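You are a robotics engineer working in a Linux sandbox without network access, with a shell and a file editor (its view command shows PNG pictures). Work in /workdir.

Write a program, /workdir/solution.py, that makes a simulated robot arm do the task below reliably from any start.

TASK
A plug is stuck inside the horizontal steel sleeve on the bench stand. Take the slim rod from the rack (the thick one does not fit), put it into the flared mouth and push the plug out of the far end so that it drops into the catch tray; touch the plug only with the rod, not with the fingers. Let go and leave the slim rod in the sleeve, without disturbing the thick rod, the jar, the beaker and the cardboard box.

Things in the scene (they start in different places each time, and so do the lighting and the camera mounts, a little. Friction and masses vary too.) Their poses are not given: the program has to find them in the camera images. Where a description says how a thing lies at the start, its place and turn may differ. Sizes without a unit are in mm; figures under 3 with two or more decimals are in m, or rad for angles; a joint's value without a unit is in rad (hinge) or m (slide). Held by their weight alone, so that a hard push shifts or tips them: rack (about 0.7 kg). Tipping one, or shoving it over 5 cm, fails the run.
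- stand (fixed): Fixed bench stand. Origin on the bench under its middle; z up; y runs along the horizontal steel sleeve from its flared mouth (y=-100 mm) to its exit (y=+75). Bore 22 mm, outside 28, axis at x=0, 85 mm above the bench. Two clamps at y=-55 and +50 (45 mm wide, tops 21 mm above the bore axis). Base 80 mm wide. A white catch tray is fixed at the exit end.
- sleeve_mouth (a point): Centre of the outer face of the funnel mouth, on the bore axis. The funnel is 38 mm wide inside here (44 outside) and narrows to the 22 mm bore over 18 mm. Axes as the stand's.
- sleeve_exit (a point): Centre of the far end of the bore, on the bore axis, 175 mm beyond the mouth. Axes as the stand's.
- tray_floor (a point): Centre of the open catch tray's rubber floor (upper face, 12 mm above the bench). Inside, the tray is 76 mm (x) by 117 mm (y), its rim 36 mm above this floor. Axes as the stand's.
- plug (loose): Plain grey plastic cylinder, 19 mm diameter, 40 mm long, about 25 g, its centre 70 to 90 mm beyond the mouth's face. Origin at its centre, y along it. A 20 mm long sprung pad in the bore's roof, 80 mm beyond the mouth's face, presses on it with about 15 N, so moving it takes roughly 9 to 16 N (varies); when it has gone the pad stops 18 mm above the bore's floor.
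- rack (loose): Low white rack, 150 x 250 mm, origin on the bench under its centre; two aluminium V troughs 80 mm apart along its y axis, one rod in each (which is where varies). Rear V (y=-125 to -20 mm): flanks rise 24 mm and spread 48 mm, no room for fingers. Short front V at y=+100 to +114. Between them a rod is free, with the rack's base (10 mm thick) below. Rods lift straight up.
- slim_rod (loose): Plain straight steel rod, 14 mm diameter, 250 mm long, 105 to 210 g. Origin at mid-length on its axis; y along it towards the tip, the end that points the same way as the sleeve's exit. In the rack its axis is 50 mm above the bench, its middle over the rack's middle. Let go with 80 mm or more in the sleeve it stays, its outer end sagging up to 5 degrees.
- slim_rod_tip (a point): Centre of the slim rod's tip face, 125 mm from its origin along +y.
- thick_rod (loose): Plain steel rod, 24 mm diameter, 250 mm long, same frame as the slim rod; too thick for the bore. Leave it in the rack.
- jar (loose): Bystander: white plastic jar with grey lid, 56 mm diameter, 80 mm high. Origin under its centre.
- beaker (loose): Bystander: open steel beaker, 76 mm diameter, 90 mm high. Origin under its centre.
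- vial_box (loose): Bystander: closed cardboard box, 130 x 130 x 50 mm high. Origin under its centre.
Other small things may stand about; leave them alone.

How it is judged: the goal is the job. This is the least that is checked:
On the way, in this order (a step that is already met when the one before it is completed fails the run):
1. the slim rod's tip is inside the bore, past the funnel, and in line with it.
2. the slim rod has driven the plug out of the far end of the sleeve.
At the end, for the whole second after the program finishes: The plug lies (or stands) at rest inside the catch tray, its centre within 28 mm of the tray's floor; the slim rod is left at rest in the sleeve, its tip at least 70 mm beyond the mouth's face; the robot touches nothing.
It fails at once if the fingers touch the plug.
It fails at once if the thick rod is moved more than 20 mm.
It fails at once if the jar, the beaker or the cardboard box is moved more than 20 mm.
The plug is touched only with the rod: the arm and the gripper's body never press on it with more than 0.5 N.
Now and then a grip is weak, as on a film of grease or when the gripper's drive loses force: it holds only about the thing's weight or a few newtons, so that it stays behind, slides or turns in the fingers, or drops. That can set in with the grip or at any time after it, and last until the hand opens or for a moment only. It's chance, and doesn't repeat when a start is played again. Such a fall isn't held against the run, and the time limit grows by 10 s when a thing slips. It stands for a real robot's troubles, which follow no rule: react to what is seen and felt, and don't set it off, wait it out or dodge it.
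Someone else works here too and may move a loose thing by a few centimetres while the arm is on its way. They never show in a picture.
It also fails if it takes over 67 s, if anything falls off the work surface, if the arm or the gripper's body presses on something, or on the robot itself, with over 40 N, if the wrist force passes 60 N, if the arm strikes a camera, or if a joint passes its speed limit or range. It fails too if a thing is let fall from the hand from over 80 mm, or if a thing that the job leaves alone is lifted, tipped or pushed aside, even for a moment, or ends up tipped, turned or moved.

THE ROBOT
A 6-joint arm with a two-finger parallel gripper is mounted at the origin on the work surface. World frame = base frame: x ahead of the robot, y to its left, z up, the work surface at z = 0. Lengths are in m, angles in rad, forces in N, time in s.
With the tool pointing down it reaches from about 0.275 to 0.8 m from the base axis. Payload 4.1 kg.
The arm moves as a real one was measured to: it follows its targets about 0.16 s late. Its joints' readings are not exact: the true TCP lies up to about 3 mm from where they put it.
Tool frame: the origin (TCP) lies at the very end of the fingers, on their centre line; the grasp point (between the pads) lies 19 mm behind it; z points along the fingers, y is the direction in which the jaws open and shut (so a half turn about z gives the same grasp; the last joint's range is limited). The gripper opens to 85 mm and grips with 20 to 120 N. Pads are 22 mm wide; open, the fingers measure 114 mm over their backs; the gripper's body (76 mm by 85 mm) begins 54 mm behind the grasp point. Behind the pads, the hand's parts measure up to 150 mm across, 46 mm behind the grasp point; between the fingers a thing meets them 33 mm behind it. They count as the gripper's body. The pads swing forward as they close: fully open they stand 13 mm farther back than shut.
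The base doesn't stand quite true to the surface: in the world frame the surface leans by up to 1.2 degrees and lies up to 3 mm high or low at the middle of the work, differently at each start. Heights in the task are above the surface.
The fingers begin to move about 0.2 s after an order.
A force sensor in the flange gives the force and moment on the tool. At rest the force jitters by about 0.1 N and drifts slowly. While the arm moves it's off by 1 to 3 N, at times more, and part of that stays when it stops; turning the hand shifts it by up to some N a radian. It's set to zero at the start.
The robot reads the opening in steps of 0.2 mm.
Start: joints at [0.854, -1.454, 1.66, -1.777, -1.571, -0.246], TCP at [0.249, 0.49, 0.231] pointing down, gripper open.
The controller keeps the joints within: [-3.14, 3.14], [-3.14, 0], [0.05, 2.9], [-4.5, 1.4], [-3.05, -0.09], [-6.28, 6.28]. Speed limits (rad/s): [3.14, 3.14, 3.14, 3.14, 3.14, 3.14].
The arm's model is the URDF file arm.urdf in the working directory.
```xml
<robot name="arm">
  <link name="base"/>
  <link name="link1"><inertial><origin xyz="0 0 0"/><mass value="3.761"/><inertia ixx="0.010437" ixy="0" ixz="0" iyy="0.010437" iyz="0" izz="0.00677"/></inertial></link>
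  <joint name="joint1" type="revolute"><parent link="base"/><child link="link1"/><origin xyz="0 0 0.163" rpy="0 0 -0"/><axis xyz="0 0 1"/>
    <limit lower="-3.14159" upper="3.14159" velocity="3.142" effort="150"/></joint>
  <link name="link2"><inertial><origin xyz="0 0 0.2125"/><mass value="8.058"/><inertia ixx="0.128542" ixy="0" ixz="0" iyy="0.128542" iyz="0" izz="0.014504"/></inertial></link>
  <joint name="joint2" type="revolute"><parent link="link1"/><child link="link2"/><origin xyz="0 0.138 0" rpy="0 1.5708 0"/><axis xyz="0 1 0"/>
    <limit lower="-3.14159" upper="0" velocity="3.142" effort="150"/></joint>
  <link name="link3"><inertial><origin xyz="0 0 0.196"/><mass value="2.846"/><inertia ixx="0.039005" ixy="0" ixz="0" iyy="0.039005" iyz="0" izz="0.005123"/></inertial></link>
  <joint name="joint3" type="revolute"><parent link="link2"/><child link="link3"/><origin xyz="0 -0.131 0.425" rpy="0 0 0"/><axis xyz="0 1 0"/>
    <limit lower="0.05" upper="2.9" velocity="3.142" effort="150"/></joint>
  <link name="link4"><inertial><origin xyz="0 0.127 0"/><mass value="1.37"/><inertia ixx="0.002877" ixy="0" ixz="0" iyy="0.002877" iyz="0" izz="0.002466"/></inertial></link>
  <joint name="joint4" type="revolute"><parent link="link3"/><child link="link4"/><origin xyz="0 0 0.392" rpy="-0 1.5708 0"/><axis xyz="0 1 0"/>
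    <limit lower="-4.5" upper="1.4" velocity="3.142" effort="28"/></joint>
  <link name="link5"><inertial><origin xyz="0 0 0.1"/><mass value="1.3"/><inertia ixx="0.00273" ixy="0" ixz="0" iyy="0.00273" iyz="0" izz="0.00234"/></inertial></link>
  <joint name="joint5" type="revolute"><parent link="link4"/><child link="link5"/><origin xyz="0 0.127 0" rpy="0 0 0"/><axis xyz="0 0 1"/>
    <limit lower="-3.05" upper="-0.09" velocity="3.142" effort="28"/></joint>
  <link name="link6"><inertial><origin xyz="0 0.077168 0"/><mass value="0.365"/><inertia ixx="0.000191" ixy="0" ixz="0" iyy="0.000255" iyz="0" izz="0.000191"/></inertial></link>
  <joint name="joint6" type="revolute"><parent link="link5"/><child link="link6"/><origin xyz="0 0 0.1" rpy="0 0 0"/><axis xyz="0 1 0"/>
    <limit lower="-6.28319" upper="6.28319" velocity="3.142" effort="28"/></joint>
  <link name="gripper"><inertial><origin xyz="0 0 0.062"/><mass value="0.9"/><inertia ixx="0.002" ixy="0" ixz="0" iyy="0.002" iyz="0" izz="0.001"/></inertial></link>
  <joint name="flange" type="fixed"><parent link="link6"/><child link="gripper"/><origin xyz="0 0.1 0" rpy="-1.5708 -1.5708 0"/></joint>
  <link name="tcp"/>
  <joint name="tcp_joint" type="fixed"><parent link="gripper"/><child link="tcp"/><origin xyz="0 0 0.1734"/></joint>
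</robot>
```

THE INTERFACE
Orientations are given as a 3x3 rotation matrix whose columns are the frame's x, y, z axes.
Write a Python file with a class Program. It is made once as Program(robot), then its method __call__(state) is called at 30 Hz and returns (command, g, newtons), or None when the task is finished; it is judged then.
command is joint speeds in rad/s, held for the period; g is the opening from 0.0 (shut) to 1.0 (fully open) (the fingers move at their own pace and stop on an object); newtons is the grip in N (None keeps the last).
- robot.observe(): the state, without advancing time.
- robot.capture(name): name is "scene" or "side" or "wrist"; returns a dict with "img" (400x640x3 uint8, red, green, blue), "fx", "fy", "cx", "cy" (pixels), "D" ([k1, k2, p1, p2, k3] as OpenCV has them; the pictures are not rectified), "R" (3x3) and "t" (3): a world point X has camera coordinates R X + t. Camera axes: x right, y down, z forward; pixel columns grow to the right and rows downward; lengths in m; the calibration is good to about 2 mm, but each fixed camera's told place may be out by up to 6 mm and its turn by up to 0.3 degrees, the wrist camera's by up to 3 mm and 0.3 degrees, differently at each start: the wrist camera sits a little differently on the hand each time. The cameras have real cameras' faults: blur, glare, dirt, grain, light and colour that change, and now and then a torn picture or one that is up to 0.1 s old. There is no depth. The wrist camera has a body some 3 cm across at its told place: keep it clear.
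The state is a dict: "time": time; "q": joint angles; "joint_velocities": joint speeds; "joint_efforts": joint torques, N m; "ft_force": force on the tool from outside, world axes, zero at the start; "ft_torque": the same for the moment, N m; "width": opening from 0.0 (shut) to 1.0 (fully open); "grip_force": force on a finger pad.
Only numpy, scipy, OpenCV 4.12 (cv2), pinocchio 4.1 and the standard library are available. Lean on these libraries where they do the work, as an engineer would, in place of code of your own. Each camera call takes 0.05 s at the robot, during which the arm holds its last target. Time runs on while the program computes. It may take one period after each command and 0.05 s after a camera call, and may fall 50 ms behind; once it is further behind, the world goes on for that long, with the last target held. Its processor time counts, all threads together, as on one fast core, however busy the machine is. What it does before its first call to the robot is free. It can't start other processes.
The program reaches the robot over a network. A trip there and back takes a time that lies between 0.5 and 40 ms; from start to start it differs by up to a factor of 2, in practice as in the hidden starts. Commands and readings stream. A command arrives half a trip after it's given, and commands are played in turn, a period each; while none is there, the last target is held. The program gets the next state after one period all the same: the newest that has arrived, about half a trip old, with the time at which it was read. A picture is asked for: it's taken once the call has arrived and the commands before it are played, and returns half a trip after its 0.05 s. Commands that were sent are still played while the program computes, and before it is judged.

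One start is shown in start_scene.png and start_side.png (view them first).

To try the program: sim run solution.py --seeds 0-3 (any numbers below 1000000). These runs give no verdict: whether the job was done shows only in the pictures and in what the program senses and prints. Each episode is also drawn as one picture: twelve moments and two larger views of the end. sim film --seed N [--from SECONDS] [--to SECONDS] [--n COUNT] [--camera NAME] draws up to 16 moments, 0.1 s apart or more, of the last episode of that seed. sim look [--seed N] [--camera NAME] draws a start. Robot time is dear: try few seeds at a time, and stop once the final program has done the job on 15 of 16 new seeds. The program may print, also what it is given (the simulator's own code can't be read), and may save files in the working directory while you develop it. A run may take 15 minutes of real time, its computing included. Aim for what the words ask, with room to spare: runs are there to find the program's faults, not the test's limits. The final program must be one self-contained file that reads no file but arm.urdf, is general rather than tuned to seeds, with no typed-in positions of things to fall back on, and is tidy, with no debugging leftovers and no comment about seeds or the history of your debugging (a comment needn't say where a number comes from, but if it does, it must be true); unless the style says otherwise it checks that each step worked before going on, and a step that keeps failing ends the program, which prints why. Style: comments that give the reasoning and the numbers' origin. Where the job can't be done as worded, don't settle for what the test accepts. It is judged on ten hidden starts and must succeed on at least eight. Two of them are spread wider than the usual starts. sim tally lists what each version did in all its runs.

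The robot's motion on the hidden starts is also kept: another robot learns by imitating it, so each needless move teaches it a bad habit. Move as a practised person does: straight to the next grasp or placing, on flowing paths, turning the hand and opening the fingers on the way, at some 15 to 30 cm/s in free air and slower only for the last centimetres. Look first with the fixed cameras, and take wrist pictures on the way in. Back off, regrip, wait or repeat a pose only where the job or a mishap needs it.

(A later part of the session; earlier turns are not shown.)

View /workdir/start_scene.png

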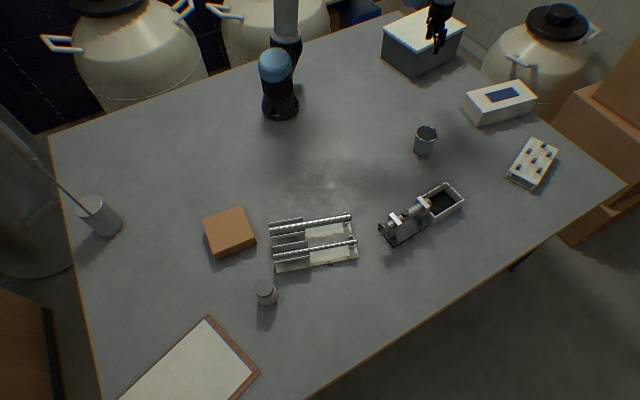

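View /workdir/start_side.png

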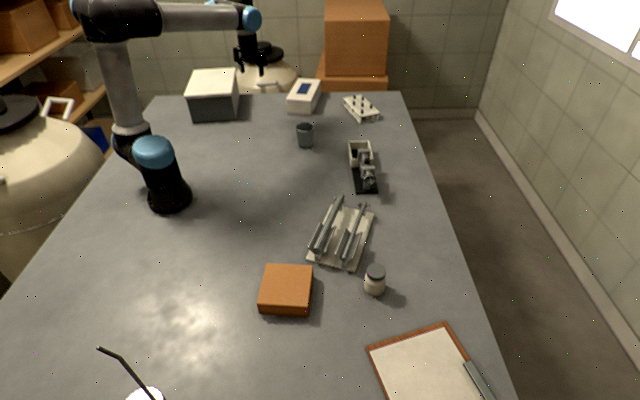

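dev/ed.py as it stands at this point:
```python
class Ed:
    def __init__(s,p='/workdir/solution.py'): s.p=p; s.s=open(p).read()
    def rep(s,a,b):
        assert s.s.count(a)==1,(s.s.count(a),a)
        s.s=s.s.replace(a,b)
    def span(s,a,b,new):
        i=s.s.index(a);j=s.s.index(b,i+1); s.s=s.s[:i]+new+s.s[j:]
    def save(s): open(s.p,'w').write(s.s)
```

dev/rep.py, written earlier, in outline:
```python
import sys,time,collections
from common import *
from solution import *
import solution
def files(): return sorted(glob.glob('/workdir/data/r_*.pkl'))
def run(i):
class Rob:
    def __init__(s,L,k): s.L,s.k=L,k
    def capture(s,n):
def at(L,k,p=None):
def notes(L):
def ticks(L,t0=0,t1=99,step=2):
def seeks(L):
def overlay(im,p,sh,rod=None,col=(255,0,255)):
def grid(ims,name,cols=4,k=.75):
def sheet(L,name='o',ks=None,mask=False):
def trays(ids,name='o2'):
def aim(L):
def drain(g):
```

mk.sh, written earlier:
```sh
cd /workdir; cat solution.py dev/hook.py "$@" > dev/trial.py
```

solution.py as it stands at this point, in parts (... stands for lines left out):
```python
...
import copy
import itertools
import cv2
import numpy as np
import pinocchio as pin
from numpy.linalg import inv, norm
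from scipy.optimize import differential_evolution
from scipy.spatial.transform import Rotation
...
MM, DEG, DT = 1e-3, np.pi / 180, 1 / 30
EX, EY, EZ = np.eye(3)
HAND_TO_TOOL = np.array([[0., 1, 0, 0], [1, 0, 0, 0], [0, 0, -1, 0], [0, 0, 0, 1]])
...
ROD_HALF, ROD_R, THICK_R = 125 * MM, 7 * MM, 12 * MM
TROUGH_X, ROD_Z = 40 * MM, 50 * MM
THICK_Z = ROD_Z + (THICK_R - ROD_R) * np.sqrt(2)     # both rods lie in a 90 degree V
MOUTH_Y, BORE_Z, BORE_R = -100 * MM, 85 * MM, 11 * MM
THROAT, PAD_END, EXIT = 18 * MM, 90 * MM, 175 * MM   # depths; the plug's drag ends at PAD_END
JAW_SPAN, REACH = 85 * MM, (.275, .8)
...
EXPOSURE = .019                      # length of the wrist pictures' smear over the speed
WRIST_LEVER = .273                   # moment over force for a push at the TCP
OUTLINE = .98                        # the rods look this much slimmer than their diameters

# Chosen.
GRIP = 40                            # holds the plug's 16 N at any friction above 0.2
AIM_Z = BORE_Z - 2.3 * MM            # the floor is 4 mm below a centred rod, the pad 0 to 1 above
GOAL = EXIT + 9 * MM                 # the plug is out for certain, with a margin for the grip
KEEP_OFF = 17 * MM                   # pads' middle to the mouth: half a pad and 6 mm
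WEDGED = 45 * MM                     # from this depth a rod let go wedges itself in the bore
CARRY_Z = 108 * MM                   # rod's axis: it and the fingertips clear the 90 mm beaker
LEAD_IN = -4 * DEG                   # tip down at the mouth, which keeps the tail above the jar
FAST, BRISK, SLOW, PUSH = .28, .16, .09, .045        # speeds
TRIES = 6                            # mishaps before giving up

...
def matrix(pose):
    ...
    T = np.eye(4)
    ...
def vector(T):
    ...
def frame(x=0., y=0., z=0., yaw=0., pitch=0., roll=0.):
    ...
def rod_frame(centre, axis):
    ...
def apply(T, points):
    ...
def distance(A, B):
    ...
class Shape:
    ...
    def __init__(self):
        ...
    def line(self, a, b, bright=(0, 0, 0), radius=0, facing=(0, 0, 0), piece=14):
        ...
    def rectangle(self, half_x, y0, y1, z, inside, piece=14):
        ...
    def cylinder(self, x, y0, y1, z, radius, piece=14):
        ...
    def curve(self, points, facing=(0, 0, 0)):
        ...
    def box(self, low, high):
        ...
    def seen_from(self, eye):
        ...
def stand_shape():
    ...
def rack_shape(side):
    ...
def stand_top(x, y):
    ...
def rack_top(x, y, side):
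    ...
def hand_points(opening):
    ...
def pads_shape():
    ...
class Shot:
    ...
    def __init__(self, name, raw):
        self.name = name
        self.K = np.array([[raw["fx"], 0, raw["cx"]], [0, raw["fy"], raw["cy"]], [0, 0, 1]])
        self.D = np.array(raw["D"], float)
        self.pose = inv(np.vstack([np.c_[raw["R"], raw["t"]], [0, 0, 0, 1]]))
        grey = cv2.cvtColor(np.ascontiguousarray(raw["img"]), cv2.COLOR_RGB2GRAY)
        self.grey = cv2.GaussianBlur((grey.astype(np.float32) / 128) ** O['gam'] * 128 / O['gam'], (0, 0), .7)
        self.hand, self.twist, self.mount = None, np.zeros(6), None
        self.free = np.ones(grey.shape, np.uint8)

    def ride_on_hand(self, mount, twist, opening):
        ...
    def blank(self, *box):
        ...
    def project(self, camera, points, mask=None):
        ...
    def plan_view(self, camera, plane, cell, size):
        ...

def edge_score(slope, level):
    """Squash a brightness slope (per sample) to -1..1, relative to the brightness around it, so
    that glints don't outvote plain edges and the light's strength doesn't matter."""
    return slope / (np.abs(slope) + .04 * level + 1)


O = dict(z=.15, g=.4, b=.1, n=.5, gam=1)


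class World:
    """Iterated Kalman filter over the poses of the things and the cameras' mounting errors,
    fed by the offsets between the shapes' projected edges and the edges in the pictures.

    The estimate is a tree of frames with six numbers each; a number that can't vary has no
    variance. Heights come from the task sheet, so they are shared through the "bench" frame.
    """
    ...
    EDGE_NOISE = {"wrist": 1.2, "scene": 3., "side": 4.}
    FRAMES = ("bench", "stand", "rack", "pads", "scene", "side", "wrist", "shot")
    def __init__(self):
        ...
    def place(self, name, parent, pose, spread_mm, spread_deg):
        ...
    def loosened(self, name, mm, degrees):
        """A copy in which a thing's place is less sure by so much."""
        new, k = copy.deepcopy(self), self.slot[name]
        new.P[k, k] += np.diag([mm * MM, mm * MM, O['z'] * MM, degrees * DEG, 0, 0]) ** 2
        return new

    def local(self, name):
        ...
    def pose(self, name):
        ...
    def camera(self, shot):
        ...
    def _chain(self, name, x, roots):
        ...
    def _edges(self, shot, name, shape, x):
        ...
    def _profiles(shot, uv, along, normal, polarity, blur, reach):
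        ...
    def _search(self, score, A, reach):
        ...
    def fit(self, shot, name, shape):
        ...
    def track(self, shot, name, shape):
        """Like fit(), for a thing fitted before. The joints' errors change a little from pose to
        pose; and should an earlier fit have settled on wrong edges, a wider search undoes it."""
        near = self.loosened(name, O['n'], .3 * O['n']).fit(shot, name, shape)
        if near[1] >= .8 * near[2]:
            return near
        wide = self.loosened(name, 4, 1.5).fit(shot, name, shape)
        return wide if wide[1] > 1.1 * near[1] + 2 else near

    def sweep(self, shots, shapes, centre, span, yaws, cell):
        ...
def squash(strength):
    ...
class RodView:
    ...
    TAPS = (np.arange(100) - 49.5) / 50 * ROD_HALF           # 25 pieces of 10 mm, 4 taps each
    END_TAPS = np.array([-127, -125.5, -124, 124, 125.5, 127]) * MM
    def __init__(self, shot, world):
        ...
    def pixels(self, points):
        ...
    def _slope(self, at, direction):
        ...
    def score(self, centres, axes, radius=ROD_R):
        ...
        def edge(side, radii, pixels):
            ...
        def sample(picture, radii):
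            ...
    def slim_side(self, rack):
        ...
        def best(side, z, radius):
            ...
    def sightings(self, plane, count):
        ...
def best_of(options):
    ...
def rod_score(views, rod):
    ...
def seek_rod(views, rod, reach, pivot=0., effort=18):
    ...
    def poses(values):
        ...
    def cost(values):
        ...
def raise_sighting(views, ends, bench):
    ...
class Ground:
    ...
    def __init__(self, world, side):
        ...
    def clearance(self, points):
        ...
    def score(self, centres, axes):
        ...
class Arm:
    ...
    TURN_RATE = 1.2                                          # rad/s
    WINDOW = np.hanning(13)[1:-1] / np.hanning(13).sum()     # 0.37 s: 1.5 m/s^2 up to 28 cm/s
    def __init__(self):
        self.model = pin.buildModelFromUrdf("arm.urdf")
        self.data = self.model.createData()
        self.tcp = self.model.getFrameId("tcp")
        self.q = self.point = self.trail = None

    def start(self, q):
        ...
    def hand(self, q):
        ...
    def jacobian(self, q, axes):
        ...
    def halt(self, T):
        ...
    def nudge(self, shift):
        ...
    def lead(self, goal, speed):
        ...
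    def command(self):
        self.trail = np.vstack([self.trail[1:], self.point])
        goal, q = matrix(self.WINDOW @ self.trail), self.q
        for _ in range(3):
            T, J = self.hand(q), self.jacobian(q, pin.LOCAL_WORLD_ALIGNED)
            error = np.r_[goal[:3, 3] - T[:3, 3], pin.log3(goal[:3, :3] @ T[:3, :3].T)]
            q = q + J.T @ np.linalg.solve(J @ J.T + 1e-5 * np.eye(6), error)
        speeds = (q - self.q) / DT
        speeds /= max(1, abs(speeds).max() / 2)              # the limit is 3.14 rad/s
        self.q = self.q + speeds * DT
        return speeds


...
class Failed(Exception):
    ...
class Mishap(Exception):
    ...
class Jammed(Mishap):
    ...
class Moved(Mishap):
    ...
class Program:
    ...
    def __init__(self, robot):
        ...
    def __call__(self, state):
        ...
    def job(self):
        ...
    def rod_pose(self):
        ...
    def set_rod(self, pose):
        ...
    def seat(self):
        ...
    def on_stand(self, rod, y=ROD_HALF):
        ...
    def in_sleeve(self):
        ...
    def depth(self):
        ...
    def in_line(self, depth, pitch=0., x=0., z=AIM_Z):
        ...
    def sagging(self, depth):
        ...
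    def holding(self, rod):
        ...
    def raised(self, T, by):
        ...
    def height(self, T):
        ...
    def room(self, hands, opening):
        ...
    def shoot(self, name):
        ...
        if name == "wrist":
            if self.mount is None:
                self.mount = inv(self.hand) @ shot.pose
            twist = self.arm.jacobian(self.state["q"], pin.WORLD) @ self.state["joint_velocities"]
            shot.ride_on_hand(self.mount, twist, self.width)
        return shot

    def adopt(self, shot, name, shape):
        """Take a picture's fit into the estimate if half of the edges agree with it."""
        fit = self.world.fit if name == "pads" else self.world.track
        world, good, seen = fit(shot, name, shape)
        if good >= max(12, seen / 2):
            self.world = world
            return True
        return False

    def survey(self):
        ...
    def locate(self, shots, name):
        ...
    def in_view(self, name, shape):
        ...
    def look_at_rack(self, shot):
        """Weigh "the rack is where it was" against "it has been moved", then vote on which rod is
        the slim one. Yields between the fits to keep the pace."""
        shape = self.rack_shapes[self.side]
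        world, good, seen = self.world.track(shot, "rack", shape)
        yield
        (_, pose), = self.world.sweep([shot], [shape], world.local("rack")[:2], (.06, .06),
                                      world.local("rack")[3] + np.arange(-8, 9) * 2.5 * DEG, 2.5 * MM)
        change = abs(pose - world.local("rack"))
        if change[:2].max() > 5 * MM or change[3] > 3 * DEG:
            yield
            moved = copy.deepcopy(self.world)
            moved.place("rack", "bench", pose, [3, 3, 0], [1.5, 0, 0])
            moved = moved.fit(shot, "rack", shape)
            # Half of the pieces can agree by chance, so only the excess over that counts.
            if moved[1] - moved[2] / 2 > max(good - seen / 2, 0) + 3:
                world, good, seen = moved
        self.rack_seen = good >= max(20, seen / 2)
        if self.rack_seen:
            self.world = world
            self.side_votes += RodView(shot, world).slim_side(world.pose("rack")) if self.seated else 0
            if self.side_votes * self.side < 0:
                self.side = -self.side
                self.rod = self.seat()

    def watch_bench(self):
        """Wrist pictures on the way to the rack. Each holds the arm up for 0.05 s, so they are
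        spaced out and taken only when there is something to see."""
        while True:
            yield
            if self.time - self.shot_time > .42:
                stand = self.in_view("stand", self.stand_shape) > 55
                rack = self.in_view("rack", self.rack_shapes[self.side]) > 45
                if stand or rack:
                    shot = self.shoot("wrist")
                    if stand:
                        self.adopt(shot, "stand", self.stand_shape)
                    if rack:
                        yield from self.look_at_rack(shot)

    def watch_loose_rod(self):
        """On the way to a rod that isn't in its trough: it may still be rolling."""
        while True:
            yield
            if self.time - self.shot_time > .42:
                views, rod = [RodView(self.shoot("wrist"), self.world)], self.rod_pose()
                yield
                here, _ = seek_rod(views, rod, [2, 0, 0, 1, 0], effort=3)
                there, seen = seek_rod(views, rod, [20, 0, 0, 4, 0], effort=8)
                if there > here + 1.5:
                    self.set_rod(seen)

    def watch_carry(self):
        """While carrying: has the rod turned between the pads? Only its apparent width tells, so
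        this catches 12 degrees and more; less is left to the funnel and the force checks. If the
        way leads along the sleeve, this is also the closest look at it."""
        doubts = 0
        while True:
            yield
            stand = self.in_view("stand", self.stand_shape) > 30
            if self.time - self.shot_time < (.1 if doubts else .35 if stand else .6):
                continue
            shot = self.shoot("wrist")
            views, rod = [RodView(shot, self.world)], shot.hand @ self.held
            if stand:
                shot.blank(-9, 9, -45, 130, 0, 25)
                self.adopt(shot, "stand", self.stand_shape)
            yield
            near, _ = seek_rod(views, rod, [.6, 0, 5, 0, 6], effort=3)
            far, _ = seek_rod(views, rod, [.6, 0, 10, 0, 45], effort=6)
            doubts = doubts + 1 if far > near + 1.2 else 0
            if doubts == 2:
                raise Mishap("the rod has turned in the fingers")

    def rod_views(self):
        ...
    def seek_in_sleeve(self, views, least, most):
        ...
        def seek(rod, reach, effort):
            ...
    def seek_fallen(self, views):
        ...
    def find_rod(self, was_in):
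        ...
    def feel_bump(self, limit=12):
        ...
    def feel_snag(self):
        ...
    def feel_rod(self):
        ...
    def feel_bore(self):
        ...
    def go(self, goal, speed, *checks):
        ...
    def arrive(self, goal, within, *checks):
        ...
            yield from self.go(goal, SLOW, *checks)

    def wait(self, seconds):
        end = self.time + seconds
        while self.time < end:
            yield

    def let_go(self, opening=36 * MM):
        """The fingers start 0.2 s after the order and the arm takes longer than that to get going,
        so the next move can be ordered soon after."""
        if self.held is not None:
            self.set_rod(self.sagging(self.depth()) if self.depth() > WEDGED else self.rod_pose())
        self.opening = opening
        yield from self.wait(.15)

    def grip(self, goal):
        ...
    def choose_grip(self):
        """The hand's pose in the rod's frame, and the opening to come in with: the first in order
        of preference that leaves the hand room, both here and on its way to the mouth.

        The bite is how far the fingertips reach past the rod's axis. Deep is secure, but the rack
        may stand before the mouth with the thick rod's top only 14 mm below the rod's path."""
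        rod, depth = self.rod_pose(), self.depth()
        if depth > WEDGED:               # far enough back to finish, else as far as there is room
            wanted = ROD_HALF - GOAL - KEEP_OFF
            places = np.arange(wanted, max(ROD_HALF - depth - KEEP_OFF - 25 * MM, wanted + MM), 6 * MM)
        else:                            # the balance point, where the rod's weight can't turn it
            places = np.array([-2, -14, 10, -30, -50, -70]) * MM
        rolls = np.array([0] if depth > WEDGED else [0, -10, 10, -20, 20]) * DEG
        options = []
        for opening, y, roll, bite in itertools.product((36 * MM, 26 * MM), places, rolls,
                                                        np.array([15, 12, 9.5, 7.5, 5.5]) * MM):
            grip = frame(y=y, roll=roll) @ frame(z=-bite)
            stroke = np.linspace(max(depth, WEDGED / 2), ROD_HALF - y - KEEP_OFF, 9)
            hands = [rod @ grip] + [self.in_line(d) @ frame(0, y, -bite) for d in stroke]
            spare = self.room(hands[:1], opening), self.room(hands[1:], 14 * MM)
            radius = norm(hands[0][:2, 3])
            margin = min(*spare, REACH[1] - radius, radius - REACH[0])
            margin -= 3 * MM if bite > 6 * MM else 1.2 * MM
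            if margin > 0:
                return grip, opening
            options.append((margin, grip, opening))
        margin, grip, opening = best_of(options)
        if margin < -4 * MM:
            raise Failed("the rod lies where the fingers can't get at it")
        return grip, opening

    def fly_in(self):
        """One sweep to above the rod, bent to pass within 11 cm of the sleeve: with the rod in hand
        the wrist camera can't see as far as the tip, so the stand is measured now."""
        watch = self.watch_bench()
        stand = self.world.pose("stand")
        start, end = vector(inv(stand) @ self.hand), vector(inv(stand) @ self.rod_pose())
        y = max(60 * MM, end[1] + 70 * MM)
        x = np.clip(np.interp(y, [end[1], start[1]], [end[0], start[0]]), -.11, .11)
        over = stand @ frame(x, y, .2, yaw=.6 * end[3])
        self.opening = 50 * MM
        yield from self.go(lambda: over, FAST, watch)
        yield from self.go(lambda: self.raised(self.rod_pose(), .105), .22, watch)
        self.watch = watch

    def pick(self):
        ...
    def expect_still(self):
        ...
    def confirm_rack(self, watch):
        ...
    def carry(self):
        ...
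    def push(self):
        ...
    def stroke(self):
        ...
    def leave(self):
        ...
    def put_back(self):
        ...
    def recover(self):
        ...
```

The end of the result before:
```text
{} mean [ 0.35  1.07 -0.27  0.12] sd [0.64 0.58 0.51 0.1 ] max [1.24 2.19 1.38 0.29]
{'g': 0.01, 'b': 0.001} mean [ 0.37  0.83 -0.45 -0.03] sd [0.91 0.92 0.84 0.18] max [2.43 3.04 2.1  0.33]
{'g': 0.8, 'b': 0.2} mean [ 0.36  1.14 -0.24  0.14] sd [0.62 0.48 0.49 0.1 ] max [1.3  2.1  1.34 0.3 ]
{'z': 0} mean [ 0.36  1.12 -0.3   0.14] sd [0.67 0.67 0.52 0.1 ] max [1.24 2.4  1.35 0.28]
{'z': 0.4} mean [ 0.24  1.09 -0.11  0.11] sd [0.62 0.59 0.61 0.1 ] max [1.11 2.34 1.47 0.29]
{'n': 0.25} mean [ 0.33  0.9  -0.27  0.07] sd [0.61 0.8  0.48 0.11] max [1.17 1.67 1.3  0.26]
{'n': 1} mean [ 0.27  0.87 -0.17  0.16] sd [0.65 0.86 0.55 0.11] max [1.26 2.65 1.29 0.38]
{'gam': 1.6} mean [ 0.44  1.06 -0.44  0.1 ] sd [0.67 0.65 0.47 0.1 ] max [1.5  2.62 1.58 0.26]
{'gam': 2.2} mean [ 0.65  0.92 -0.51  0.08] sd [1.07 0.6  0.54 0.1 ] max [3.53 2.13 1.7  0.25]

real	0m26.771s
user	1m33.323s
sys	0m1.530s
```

```bash
cd /workdir/dev; python3 - <<'E'
from ed import *
e=Ed()
e.rep("O = dict(z=.15, g=.4, b=.1, n=.5, gam=1)\n\n\n","")
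e.rep("(grey.astype(np.float32) / 128) ** O['gam'] * 128 / O['gam']","grey.astype(np.float32)")
e.rep("O['n'], .3 * O['n']",".5, .15");e.rep("O['g']",".5");e.rep("O['b']",".15");e.rep("O['z']",".15")
e.rep('''"""A copy in which a thing's place is less sure by so much."""''','''"""A copy in which a thing's place is less sure by so much. It stays on the bench."""''')
e.span('        if self.rack_seen:\n','    def watch_bench','''        if self.rack_seen:
            self.world = world
            if self.seated:
                yield
                self.look_at_rods(RodView(shot, world))

    def look_at_rods(self, view):
        """Vote on which rod is the slim one (a clear picture is worth about 10), and see whether
        it has been slid along its trough."""
        rack = self.world.pose("rack")
        self.side_votes += view.slim_side(rack)
        if self.side_votes * self.side < 0:
            self.side = -self.side
            self.rod = self.seat()
        here, _ = seek_rod([view], rack @ self.rod, [1, 6, 0, 0, 0], effort=2)
        there, rod = seek_rod([view], rack @ self.seat(), [1, 60, 0, 0, 0], effort=5)
        if there > here + 2:
            self.rod = self.seat() @ frame(y=(inv(rack) @ rod)[1, 3])

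''')
e.rep('''against "it has been moved", then vote on which rod is
        the slim one. Yields between the fits to keep the pace."""''','''against "it has been moved". Yields between the
        fits to keep the pace."""''')
e.save()
E
cat >> rep.py <<'E'
def motion(ids,name='o'):
    rows=[]
    for i in ids:
        L=run(i);T=np.array([t[0]['time'] for t in L['ticks']]);S=L['ticks'][-1][3];P=np.array([apply(inv(S),t[1][:3,3]) for t in L['ticks']])
        v=norm(np.diff(P,axis=0),axis=1)/np.maximum(np.diff(T),1e-3);im=np.full((300,1700,3),255,'uint8');pl=lambda a,c:cv2.polylines(im,[np.int32(a)],False,c,1,cv2.LINE_AA)
        for y in(0,.1,.2,.3):pl([[0,290-y*900],[1050,290-y*900]],(200,200,200))
        for s in range(17):pl([[s*65,285],[s*65,295]],(0,0,0))
        pl(np.c_[T[1:]*65,290-v*900],(0,0,200));pl(np.c_[T*65,290-np.array([t[0]['width'] for t in L['ticks']])*85*3],(0,150,0))
        for n,c,st in L['caps']:pl([[st['time']*65,0],[st['time']*65,10]],(255,0,0))
        pl(np.c_[1330+P[:,1]*550,220+P[:,0]*450],(0,0,200));pl([[1275,220],[1440,220]],(255,0,0));pl(np.c_[1330+P[:,1]*550,130-P[:,2]*550],(200,100,0))
        rows.append(im)
    save(name,np.vstack(rows))
E
python3 -c "
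from rep import *
motion(['981419','670739','603865','622805'])"
```

View /workdir/pics/o.png

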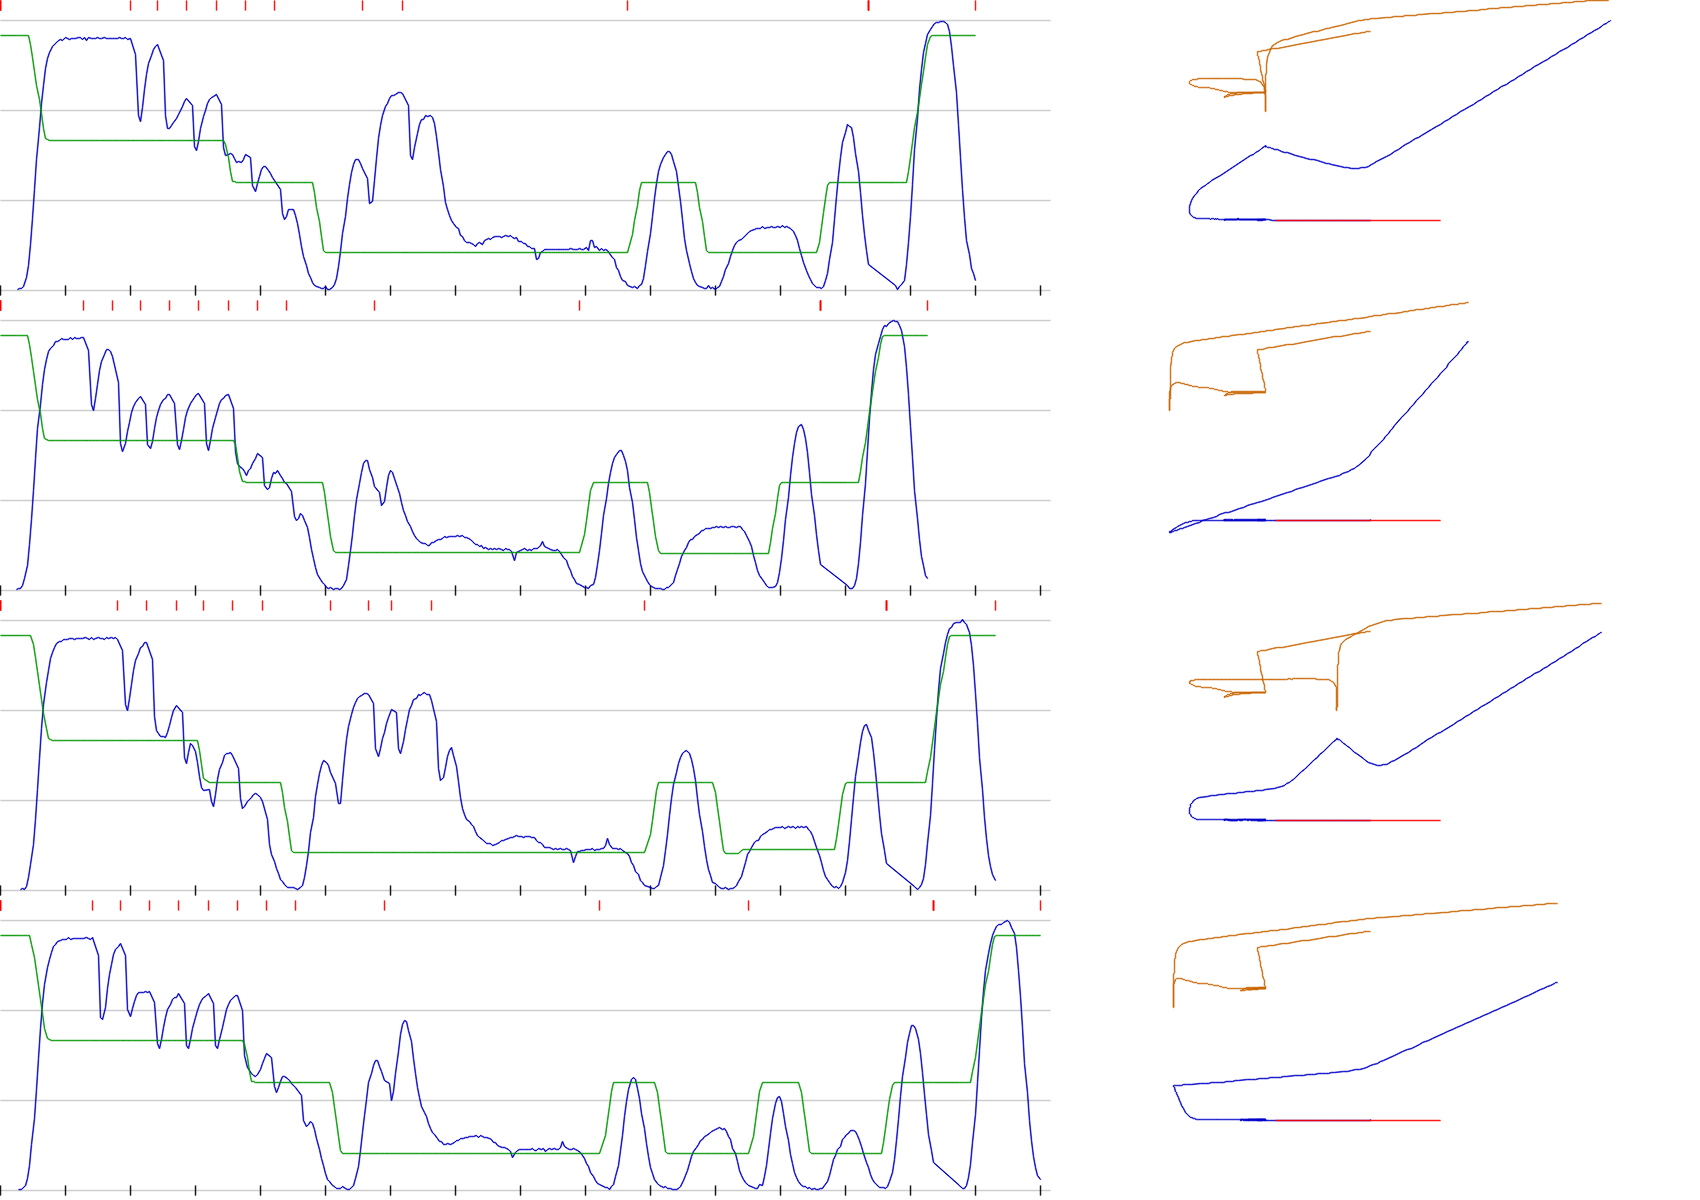

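```bash
cd /workdir/dev; python3 - <<'E'
from ed import *
e=Ed()
e.rep('''        self.q = self.point = self.trail = None
''','''        self.q = self.point = self.trail = None
        self.ahead = 0.                  # seconds by which the commands run ahead of the average
''')
e.rep('''        self.trail = np.vstack([self.trail[1:], self.point])
        goal, q = matrix(self.WINDOW @ self.trail), self.q
''','''        before = self.WINDOW @ self.trail
        self.trail = np.vstack([self.trail[1:], self.point])
        pose = self.WINDOW @ self.trail
        goal, q = matrix(pose + (pose - before) * self.ahead / DT), self.q
        self.ahead = max(0., self.ahead - DT / 8)            # paid back as an eighth less speed
''')
e.rep('''    def adopt(self''','''    def shoot_in_passing(self):
        """A picture holds the commands up for 0.05 s. Running half of that ahead just before it
        and half just after keeps the arm itself from faltering."""
        self.arm.ahead += .027
        yield
        self.arm.ahead += .027
        return self.shoot("wrist")

    def adopt(self''')
e.rep('''                    shot = self.shoot("wrist")
                    if stand:''','''                    shot = yield from self.shoot_in_passing()
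                    if stand:''')
e.rep('''                views, rod = [RodView(self.shoot("wrist"), self.world)], self.rod_pose()
''','''                shot = yield from self.shoot_in_passing()
                views, rod = [RodView(shot, self.world)], self.rod_pose()
''')
e.rep('''            shot = self.shoot("wrist")
            views, rod = [RodView(shot, self.world)], shot.hand''','''            shot = yield from self.shoot_in_passing()
            views, rod = [RodView(shot, self.world)], shot.hand''')
e.rep("Each holds the arm up for 0.05 s, so they are\n        spaced out and taken only when there is something to see.","They are spaced out, and taken only when there\n        is something to see.")
e.rep("        self.opening = 50 * MM\n","        self.opening = OPEN\n")
e.rep("opening=36 * MM","opening=OPEN")
e.rep("KEEP_OFF = ","OPEN, NARROW = 38 * MM, 26 * MM      # openings: 12 mm each side of the rod, or 6 where it is tight\nKEEP_OFF = ")
e.rep('''        for opening, y, roll, bite in itertools.product((36 * MM, 26 * MM), places, rolls,
                                                        np.array([15, 12, 9.5, 7.5, 5.5]) * MM):''','''        bites = np.array([15, 12, 9.5, 7.5, 5.5]) * MM
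        for y, roll, opening, bite in itertools.product(places, rolls, (OPEN, NARROW), bites):''')
e.rep("end[1] + 70 * MM","end[1] + 100 * MM")
e.save()
E
cat > inj.py <<'E'
class Program(Logged):
    """Fault injection, chosen by MODE."""
    used = False; until = 0; t0 = None
    def shift(s, name, d):
        k = s.world.slot[name]; s.world.x[k] += np.array(d)
    def stroke(s):
        if not s.used:
            s.used = True
            if MODE == 'weak': s.t0 = s.time + np.random.default_rng().uniform(.8, 1.8)
        yield from super().stroke()
    def carry(s):
        if not s.used:
            if MODE == 'rim': s.used = True; s.held = frame(pitch=8.5 * DEG) @ s.held
            if MODE == 'pad': s.used = True; s.held = frame(z=-.005) @ frame(pitch=-.5 * DEG) @ s.held
            if MODE == 'behind': s.used = True; s.t0 = s.time - .1
        yield from super().carry()
    def __call__(s, st):
        if MODE == 'move' and not s.used and s.rod is not None and s.rack_seen and s.hand[2, 3] < np.random.default_rng().uniform(.11, .17):
            s.used = True; a = np.random.default_rng().uniform(0, 6.3); s.shift('rack', [.035 * np.cos(a), .035 * np.sin(a), 0, .1, 0, 0]); print('moved at %.1f dir %.0f z %.3f' % (s.time, a / DEG, s.hand[2, 3]))
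        out = super().__call__(st)
        if out and s.t0 and s.time > s.t0:
            if out[1] > 0: s.t0 = None
            elif MODE == 'weak': out = (out[0], 13.75 / 85, out[2])
            elif s.time < s.t0 + .8: out = (out[0], 15 / 85, out[2])
        return out
E
cat > inj.sh <<'E'
cd /workdir; echo "MODE='$1'" > dev/mode.py; sh dev/mk.sh dev/inj.py dev/mode.py; echo "== $1"; sim run dev/trial.py --seeds $2 | grep -v -e drawn -e printed -e ' run$'
E
sh inj.sh rim 28; sh inj.sh pad 29; sh inj.sh weak 19,30; sh inj.sh behind 31; sh inj.sh move 32-34
```

```text
== rim
seed 28: ran (25.96 s, 1.8 s of it while the program computed)
  peaks (forces smoothed over 0.04 s; joint_speed as a share of its limit): {'wrist_N': 26.2, 'joint_speed': 0.36}
    At 6.6 s: the rod jams.
    Done at 22.9 s: the rod's tip is past the sleeve's exit.
    286651 pick@3.2 carry@4.9 stroke@6.1 recover@6.6 put_back@6.6 find_rod@11.6 [True seated=True depth=0 [551. -47.  52.  12.  -0.]] pick@13.5 carry@15.0 stroke@16.3 stroke@20.4 leave@21.9
== pad
seed 29: ran (16.77 s, 0.33 s of it while the program computed)
  peaks (forces smoothed over 0.04 s; joint_speed as a share of its limit): {'wrist_N': 9.36, 'joint_speed': 0.25}
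    Done at 13.8 s: the rod's tip is past the sleeve's exit.
    656608 pick@3.7 carry@5.4 stroke@7.1 stroke@11.3 leave@12.8
== weak
seed 19: ran (15.37 s, 0.33 s of it while the program computed)
  peaks (forces smoothed over 0.04 s; joint_speed as a share of its limit): {'wrist_N': 6.82, 'joint_speed': 0.25}
    Done at 12.4 s: the rod's tip is past the sleeve's exit.
    673952 pick@3.0 carry@4.8 stroke@5.7 stroke@9.9 leave@11.4
seed 30: ran (16.46 s, 0.29 s of it while the program computed)
  peaks (forces smoothed over 0.04 s; joint_speed as a share of its limit): {'wrist_N': 6.13, 'joint_speed': 0.31}
    Done at 13.5 s: the rod's tip is past the sleeve's exit.
    978805 pick@2.5 carry@4.2 stroke@6.8 stroke@11.0 leave@12.5
== behind
seed 31: ran (40.21 s, 4.53 s of it while the program computed)
  peaks (forces smoothed over 0.04 s; joint_speed as a share of its limit): {'wrist_N': 22.21, 'joint_speed': 0.28}
    At 5.7 s: the rod has slipped out of the fingers.
    At 17.2 s: the plug didn't come free: the rod slides in the fingers.
    At 30.4 s: the plug didn't come free: the rod slides in the fingers.
    Done at 37.2 s: the rod's tip is past the sleeve's exit.
    984398 pick@3.1 carry@4.7 recover@5.7 find_rod@7.1 [True seated=False depth=0 [489. -78.  41.  16. -11.]] pick@9.3 carry@11.4 stroke@14.5 recover@17.2 find_rod@18.7 [True seated=False depth=0 [ 692. -267.    6.    7.    0.]] pick@21.5 carry@24.1 stroke@25.8 stroke@29.8 recover@30.4 find_rod@32.0 [True seated=False depth=103 [ 686. -148.   79.   -1.    3.]] pick@32.8 stroke@34.6 leave@36.2
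== move
seed 32: ran (16.07 s, 0.3 s of it while the program computed)
  peaks (forces smoothed over 0.04 s; joint_speed as a share of its limit): {'wrist_N': 7.06, 'joint_speed': 0.32}
    moved at 3.4 dir 33 z 0.158
    Done at 13.1 s: the rod's tip is past the sleeve's exit.
    770368 pick@3.2 carry@5.0 stroke@6.4 stroke@10.6 leave@12.1
seed 33: ran (28.63 s, 3.27 s of it while the program computed)
  peaks (forces smoothed over 0.04 s; joint_speed as a share of its limit): {'wrist_N': 6.8, 'joint_speed': 0.2}
    moved at 3.7 dir 184 z 0.163
    At 5.0 s: the rod has been moved.
    At 5.5 s: the rod has been moved.
    At 5.9 s: the rod has been moved.
    At 6.4 s: the rod has been moved.
    At 6.5 s: the rod won't keep still.
    At 10.9 s: the rod has been moved.
    At 11.3 s: the rod has been moved.
    At 11.8 s: the rod has been moved.
    At 12.2 s: the rod has been moved.
    At 12.3 s: the rod won't keep still.
    Done at 25.6 s: the rod's tip is past the sleeve's exit.
    752594 pick@4.2 recover@6.5 find_rod@8.0 [True seated=True depth=0 [ 426. -148.   49.  -40.   -1.]] pick@10.2 recover@12.3 find_rod@13.8 [True seated=True depth=0 [ 426. -148.   49.  -40.   -1.]] pick@15.7 carry@17.3 stroke@19.0 stroke@23.1 leave@24.6
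seed 34: ran (17.17 s, 0.3 s of it while the program computed)
  peaks (forces smoothed over 0.04 s; joint_speed as a share of its limit): {'wrist_N': 6.22, 'joint_speed': 0.25}
    moved at 2.9 dir 269 z 0.149
    Done at 14.2 s: the rod's tip is past the sleeve's exit.
    726359 pick@2.6 carry@4.6 stroke@7.5 stroke@11.7 leave@13.2
```

```bash
cd /workdir/dev; python3 -c "
from rep import *
L=run('752594');notes(dict(notes=[n for n in L['notes'] if 3<n[1]<6.6 and n[2]=='rack']));seeks(dict(extra=[e for e in L['extra'] if e[0]<6]));sheet(L,ks=range(7,15))
L=run('984398');finds(['984398'],'o2');ticks(L,10.9,12.2,6);ticks(L,14.2,17.2,6);ticks(L,28.3,30.4,4)
L=run('673952');ticks(L,7.5,8.5,8)"
```

View /workdir/pics/o.png

View /workdir/pics/o2.png

```text
7 3.42 rack 45 68 bench [-3.6 -0.4  0.9] stand [102.5 108.7  -0.   -4.7] rack [ -93.3 -170.2   -0.   -39.6] cam [-1.2  3.  -0.3]
7 3.42 rack 45 68 bench [-3.6 -0.4  0.9] stand [102.5 108.6  -0.   -4.7] rack [ -93.2 -169.9   -0.   -39.6] cam [-1.2  3.  -0.3]
8 3.91 rack 35 124 bench [-3.5 -0.5  0.9] stand [102.5 108.6  -0.   -4.7] rack [-129.  -172.4   -0.   -34. ] cam [-1.1  2.9 -0.3]
8 3.91 rack 56 109 bench [-3.7 -0.3  1. ] stand [102.5 108.8  -0.   -4.7] rack [-122.1 -178.    -0.   -39. ] cam [-1.2  3.  -0.3]
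8 4.03 rack 108 115 bench [-3.6 -0.4  1. ] stand [102.5 108.8  -0.   -4.7] rack [ -92.3 -170.7    0.   -39.4] cam [-1.2  3.  -0.3]
9 4.39 rack 112 128 bench [-3.6 -0.4  0.9] stand [102.5 108.8  -0.   -4.7] rack [ -92.5 -171.2    0.   -39.5] cam [-1.2  3.  -0.3]
10 4.88 rack 68 85 bench [-3.6 -0.4  0.9] stand [102.5 108.7  -0.   -4.7] rack [ -92.5 -171.2    0.   -39.5] cam [-1.2  2.9 -0.3]
10 4.99 rack 60 96 bench [-3.5 -0.4  1. ] stand [102.5 108.9  -0.   -4.7] rack [-107.7 -189.3   -0.   -39.6] cam [-1.2  2.8 -0.5]
11 5.36 rack 70 74 bench [-3.6 -0.4  0.9] stand [102.5 108.8  -0.   -4.7] rack [ -92.6 -171.3   -0.   -39.5] cam [-1.2  3.  -0.3]
11 5.48 rack 74 92 bench [-3.6 -0.4  0.9] stand [102.5 108.8  -0.   -4.7] rack [-107.6 -189.3   -0.   -39.6] cam [-1.2  2.9 -0.4]
12 5.82 rack 78 83 bench [-3.6 -0.4  0.9] stand [102.5 108.8  -0.   -4.7] rack [ -92.6 -171.2   -0.   -39.4] cam [-1.2  3.  -0.3]
13 6.30 rack 77 86 bench [-3.6 -0.4  0.9] stand [102.5 108.8  -0.   -4.7] rack [ -92.7 -171.2   -0.1  -39.5] cam [-1.2  2.9 -0.3]
3.54 1 (1, 6, 0, 0, 0) 2.9 (2.8) [ 0.3 -0.5  0.   0.   0. ] [ 426.6 -144.9   49.3  -39.6   -0.9]
3.54 1 (1, 60, 0, 0, 0) 2.9 (2.8) [ 0.1 -0.5  0.   0.   0. ] [ 426.4 -144.8   49.3  -39.6   -0.9]
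4.06 1 (1, 6, 0, 0, 0) 5.3 (4.2) [ 0.1 -3.2  0.  -0.   0. ] [ 425.7 -147.5   49.4  -39.4   -0.9]
4.06 1 (1, 60, 0, 0, 0) 5.3 (4.2) [ 0.  -3.4  0.  -0.   0. ] [ 425.4 -147.6   49.4  -39.4   -0.9]
4.51 1 (1, 6, 0, 0, 0) 7.3 (5.6) [ 0.2 -4.2  0.  -0.   0. ] [ 425.  -148.7   49.6  -39.5   -0.9]
4.51 1 (1, 60, 0, 0, 0) 9.4 (5.6) [  0.1 -25.3   0.   -0.    0. ] [ 411.5 -165.    49.9  -39.5   -0.9]
5.03 1 (1, 6, 0, 0, 0) 6.2 (5.6) [ 0.1  1.   0.  -0.   0. ] [ 412.1 -164.2   50.   -39.5   -0.9]
5.03 1 (1, 60, 0, 0, 0) 10.0 (5.3) [ 0.1 15.6 -0.  -0.   0. ] [ 437.5 -133.4   49.3  -39.5   -0.9]
5.52 1 (1, 6, 0, 0, 0) 6.6 (6.1) [ 0.1  5.3  0.  -0.   0. ] [ 440.8 -129.4   49.2  -39.5   -0.9]
5.52 1 (1, 60, 0, 0, 0) 9.9 (5.5) [ 0.1 29.   0.  -0.   0. ] [ 445.9 -123.2   49.   -39.5   -0.9]
5.93 1 (1, 6, 0, 0, 0) 6.8 (6.0) [ 0.1 -2.8  0.  -0.   0. ] [ 444.  -125.2   49.1  -39.4   -0.9]
5.93 1 (1, 60, 0, 0, 0) 10.1 (5.2) [ 0. 48.  0. -0.  0.] [ 457.8 -108.4   48.7  -39.4   -0.9]
11.12 [0. 0.] [-193.3  -58.7   28.6] [-224.2  164.9   16.9] F [-1.8  1.1 -0.3] M [32  8 -2] w 38.0 g 0
11.32 [0. 0.] [-193.3  -58.7   27.8] [-224.2  164.9   16.9] F [-1.3  0.7 -0.1] M [32  8 -2] w 19.9 g 0
11.52 [0. 0.] [-193.4  -58.7   27.8] [-224.3  164.9   17. ] F [-2.   0.3 -0.1] M [27 29  5] w 12.7 g 39
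11.72 [0. 0.] [-193.5  -58.7   30. ] [-224.4  164.9   19.2] F [-1.3  0.8 -1.8] M [38  9 -3] w 12.7 g 39
11.92 [0. 0.] [-193.4  -58.6   37.6] [-224.4  164.9   26.8] F [-1.4  1.  -1.1] M [39  9 -1] w 12.7 g 39
12.17 [0. 0.] [-193.3  -58.7   54.9] [-224.3  164.9   44. ] F [-1.4  1.2 -2.3] M [41  8 -1] w 12.7 g 39
14.37 [0. 0.] [ -36.1 -253.9   89.3] [-35.8 -26.3  98.5] F [-2.1 -0.6  0.4] M [-5 11 -3] w 12.7 g 39
14.57 [0. 0.] [  -9.4 -253.8   82.6] [ -9.3 -26.1  89.5] F [-0.7 -0.6 -1.4] M [ 6 -9 -1] w 12.7 g 39
14.77 [-0.1  1.4] [  -0.6 -242.5   80.3] [ -0.6 -14.8  86.2] F [-0.6  1.2 14.5] M [-4  1  0] w 12.7 g 49
14.97 [-0.1  3.5] [   0.3 -230.5   79.5] [ 0.2 -2.8 85.5] F [-1.   0.7  3.7] M [10 -5  0] w 12.7 g 42
15.17 [-0.1  3.7] [  -0.1 -220.1   79.4] [-0.1  7.5 86. ] F [-1.   0.2 -0.7] M [11  3 -1] w 12.7 g 39
15.37 [-0.1  3.7] [  -0.1 -209.2   77.7] [-0.1 18.4 86.3] F [-1.9  0.4 -0.8] M [ 7  3 -2] w 12.7 g 39
15.57 [-0.1  3.7] [  -0.1 -197.5   75. ] [-0.1 29.8 86.3] F [-0.4  0.4 -1.4] M [ 0 -5  0] w 12.7 g 39
15.77 [-0.1  3.7] [  -0.1 -186.3   72.6] [-0.1 40.9 86.4] F [-0.3 -0.4  0.6] M [-1 -4  1] w 12.7 g 39
15.97 [-0.1  3.7] [   0.  -176.5   72. ] [ 0.1 50.5 86.6] F [-1.3 -2.4  2.9] M [-9  4  0] w 12.7 g 39
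16.17 [-0.1  4.1] [   0.1 -167.6   72.1] [ 0.2 59.4 86.9] F [-0.7 -2.8  4.7] M [-25   2  -1] w 12.7 g 40
16.37 [-0.1  4.9] [   0.2 -158.7   72.7] [ 0.3 68.3 87.5] F [-1.8 -3.2  5.9] M [-42   1  -1] w 12.7 g 40
16.57 [-0.1  5.9] [   0.3 -149.9   73.6] [ 0.3 77.1 88.4] F [-1.1 -5.2  7.7] M [-68   4  -2] w 12.7 g 40
16.77 [-0.1  7.4] [   0.4 -141.1   75. ] [ 0.5 85.9 89.7] F [-1.  -6.7  8.9] M [-98   5  -2] w 12.7 g 41
16.97 [-0.1  8. ] [   0.6 -132.4   76.7] [ 0.6 94.6 91.3] F [-1.9 -7.9 12.7] M [-158   11   -2] w 12.7 g 42
17.17 [-0.1  8. ] [   0.8 -124.3   77.7] [  0.9 102.7  92.2] F [ -2.3 -12.9  15.8] M [-256   15   -2] w 12.7 g 43
28.34 [0. 0.] [  -0.1 -117.6   77.9] [ 0.  96.1 85.3] F [-1.2 -0.1 -1.4] M [ 0  3 -2] w 12.3 g 40
28.52 [0. 0.] [   0.3 -117.6   77.9] [-0.  96.1 85.3] F [-1.5  0.1 -0.2] M [-1  5 -1] w 23.1 g 0
28.66 [0. 0.] [   0.3 -118.5   77.9] [-0.  96.1 85.3] F [-1.3  1.   0.8] M [ 4  3 -2] w 38.0 g 0
28.79 [0. 0.] [   0.3 -125.6   77. ] [-0.  96.1 85.3] F [-1.5  1.4 -0.2] M [ 9  4 -2] w 38.0 g 0
28.93 [0. 0.] [   0.3 -141.8   75. ] [-0.  96.1 85.3] F [-2.4  0.8  0.3] M [ 0  3 -1] w 38.0 g 0
29.06 [0. 0.] [   0.3 -162.    72.5] [-0.  96.1 85.3] F [-1.1  0.8  0.5] M [-7  3 -1] w 38.0 g 0
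29.19 [0. 0.] [   0.2 -181.9   68.1] [-0.  96.1 85.3] F [-1.  -0.7 -0.5] M [-14   3   0] w 38.0 g 0
29.32 [0. 0.] [   0.  -196.5   62.6] [-0.  96.1 85.3] F [-1.5 -1.  -0.5] M [-19   3  -3] w 38.0 g 0
29.46 [0. 0.] [  -0.1 -202.2   59.9] [-0.  96.1 85.3] F [-0.4 -0.   0.5] M [-15   4  -1] w 38.0 g 0
29.59 [0. 0.] [  -0.  -203.4   59.3] [-0.  96.1 85.3] F [-0.8  0.7  0. ] M [-11   4  -2] w 34.4 g 0
29.73 [0. 0.] [   0.  -203.7   59.2] [-0.  96.1 85.3] F [-1.3 -0.   0.4] M [-13   5  -1] w 14.8 g 0
29.86 [0. 0.] [  -0.  -203.7   59.2] [-0.  96.  85.4] F [-1.   0.8  0.6] M [-3  4 -3] w 12.5 g 40
29.99 [0. 0.] [  -0.1 -203.9   59.8] [-0. 96. 85.] F [-0.9  0.7 -0.6] M [-10   2  -3] w 12.5 g 40
30.12 [0. 0.] [  -0.1 -203.8   62.7] [-0.  96.5 84. ] F [-0.3  0.2 -0.7] M [-14   3  -1] w 12.5 g 40
30.26 [0. 0.] [  -0.  -201.3   65.8] [-0.  99.4 83.2] F [-1.   0.1 -1. ] M [-13   2  -2] w 12.5 g 40
30.39 [0. 0.] [  -0.  -196.4   66.8] [ -0.  103.1  85.7] F [-0.7 -0.7 -1.3] M [-12   1   0] w 12.5 g 39
7.59 [0. 0.] [  -0.1 -157.3   67.7] [ 0.  69.6 82.3] F [-0.4 -6.6 -2.5] M [-167    4    1] w 13.8 g 4
7.86 [0. 0.] [  -0.  -145.3   67.7] [ 0.  81.7 82.4] F [-1.  -5.7 -2.7] M [-142    6    3] w 13.8 g 4
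8.12 [0. 0.] [  -0.1 -132.6   67.7] [-0.1 94.3 82.5] F [ 0.1  0.3 -1.6] M [-2  0  0] w 13.8 g 4
8.39 [0. 0.] [  -0.1 -121.2   67.6] [ -0.1 105.7  82.5] F [-0.4  0.7 -3. ] M [0 1 0] w 13.8 g 4
```

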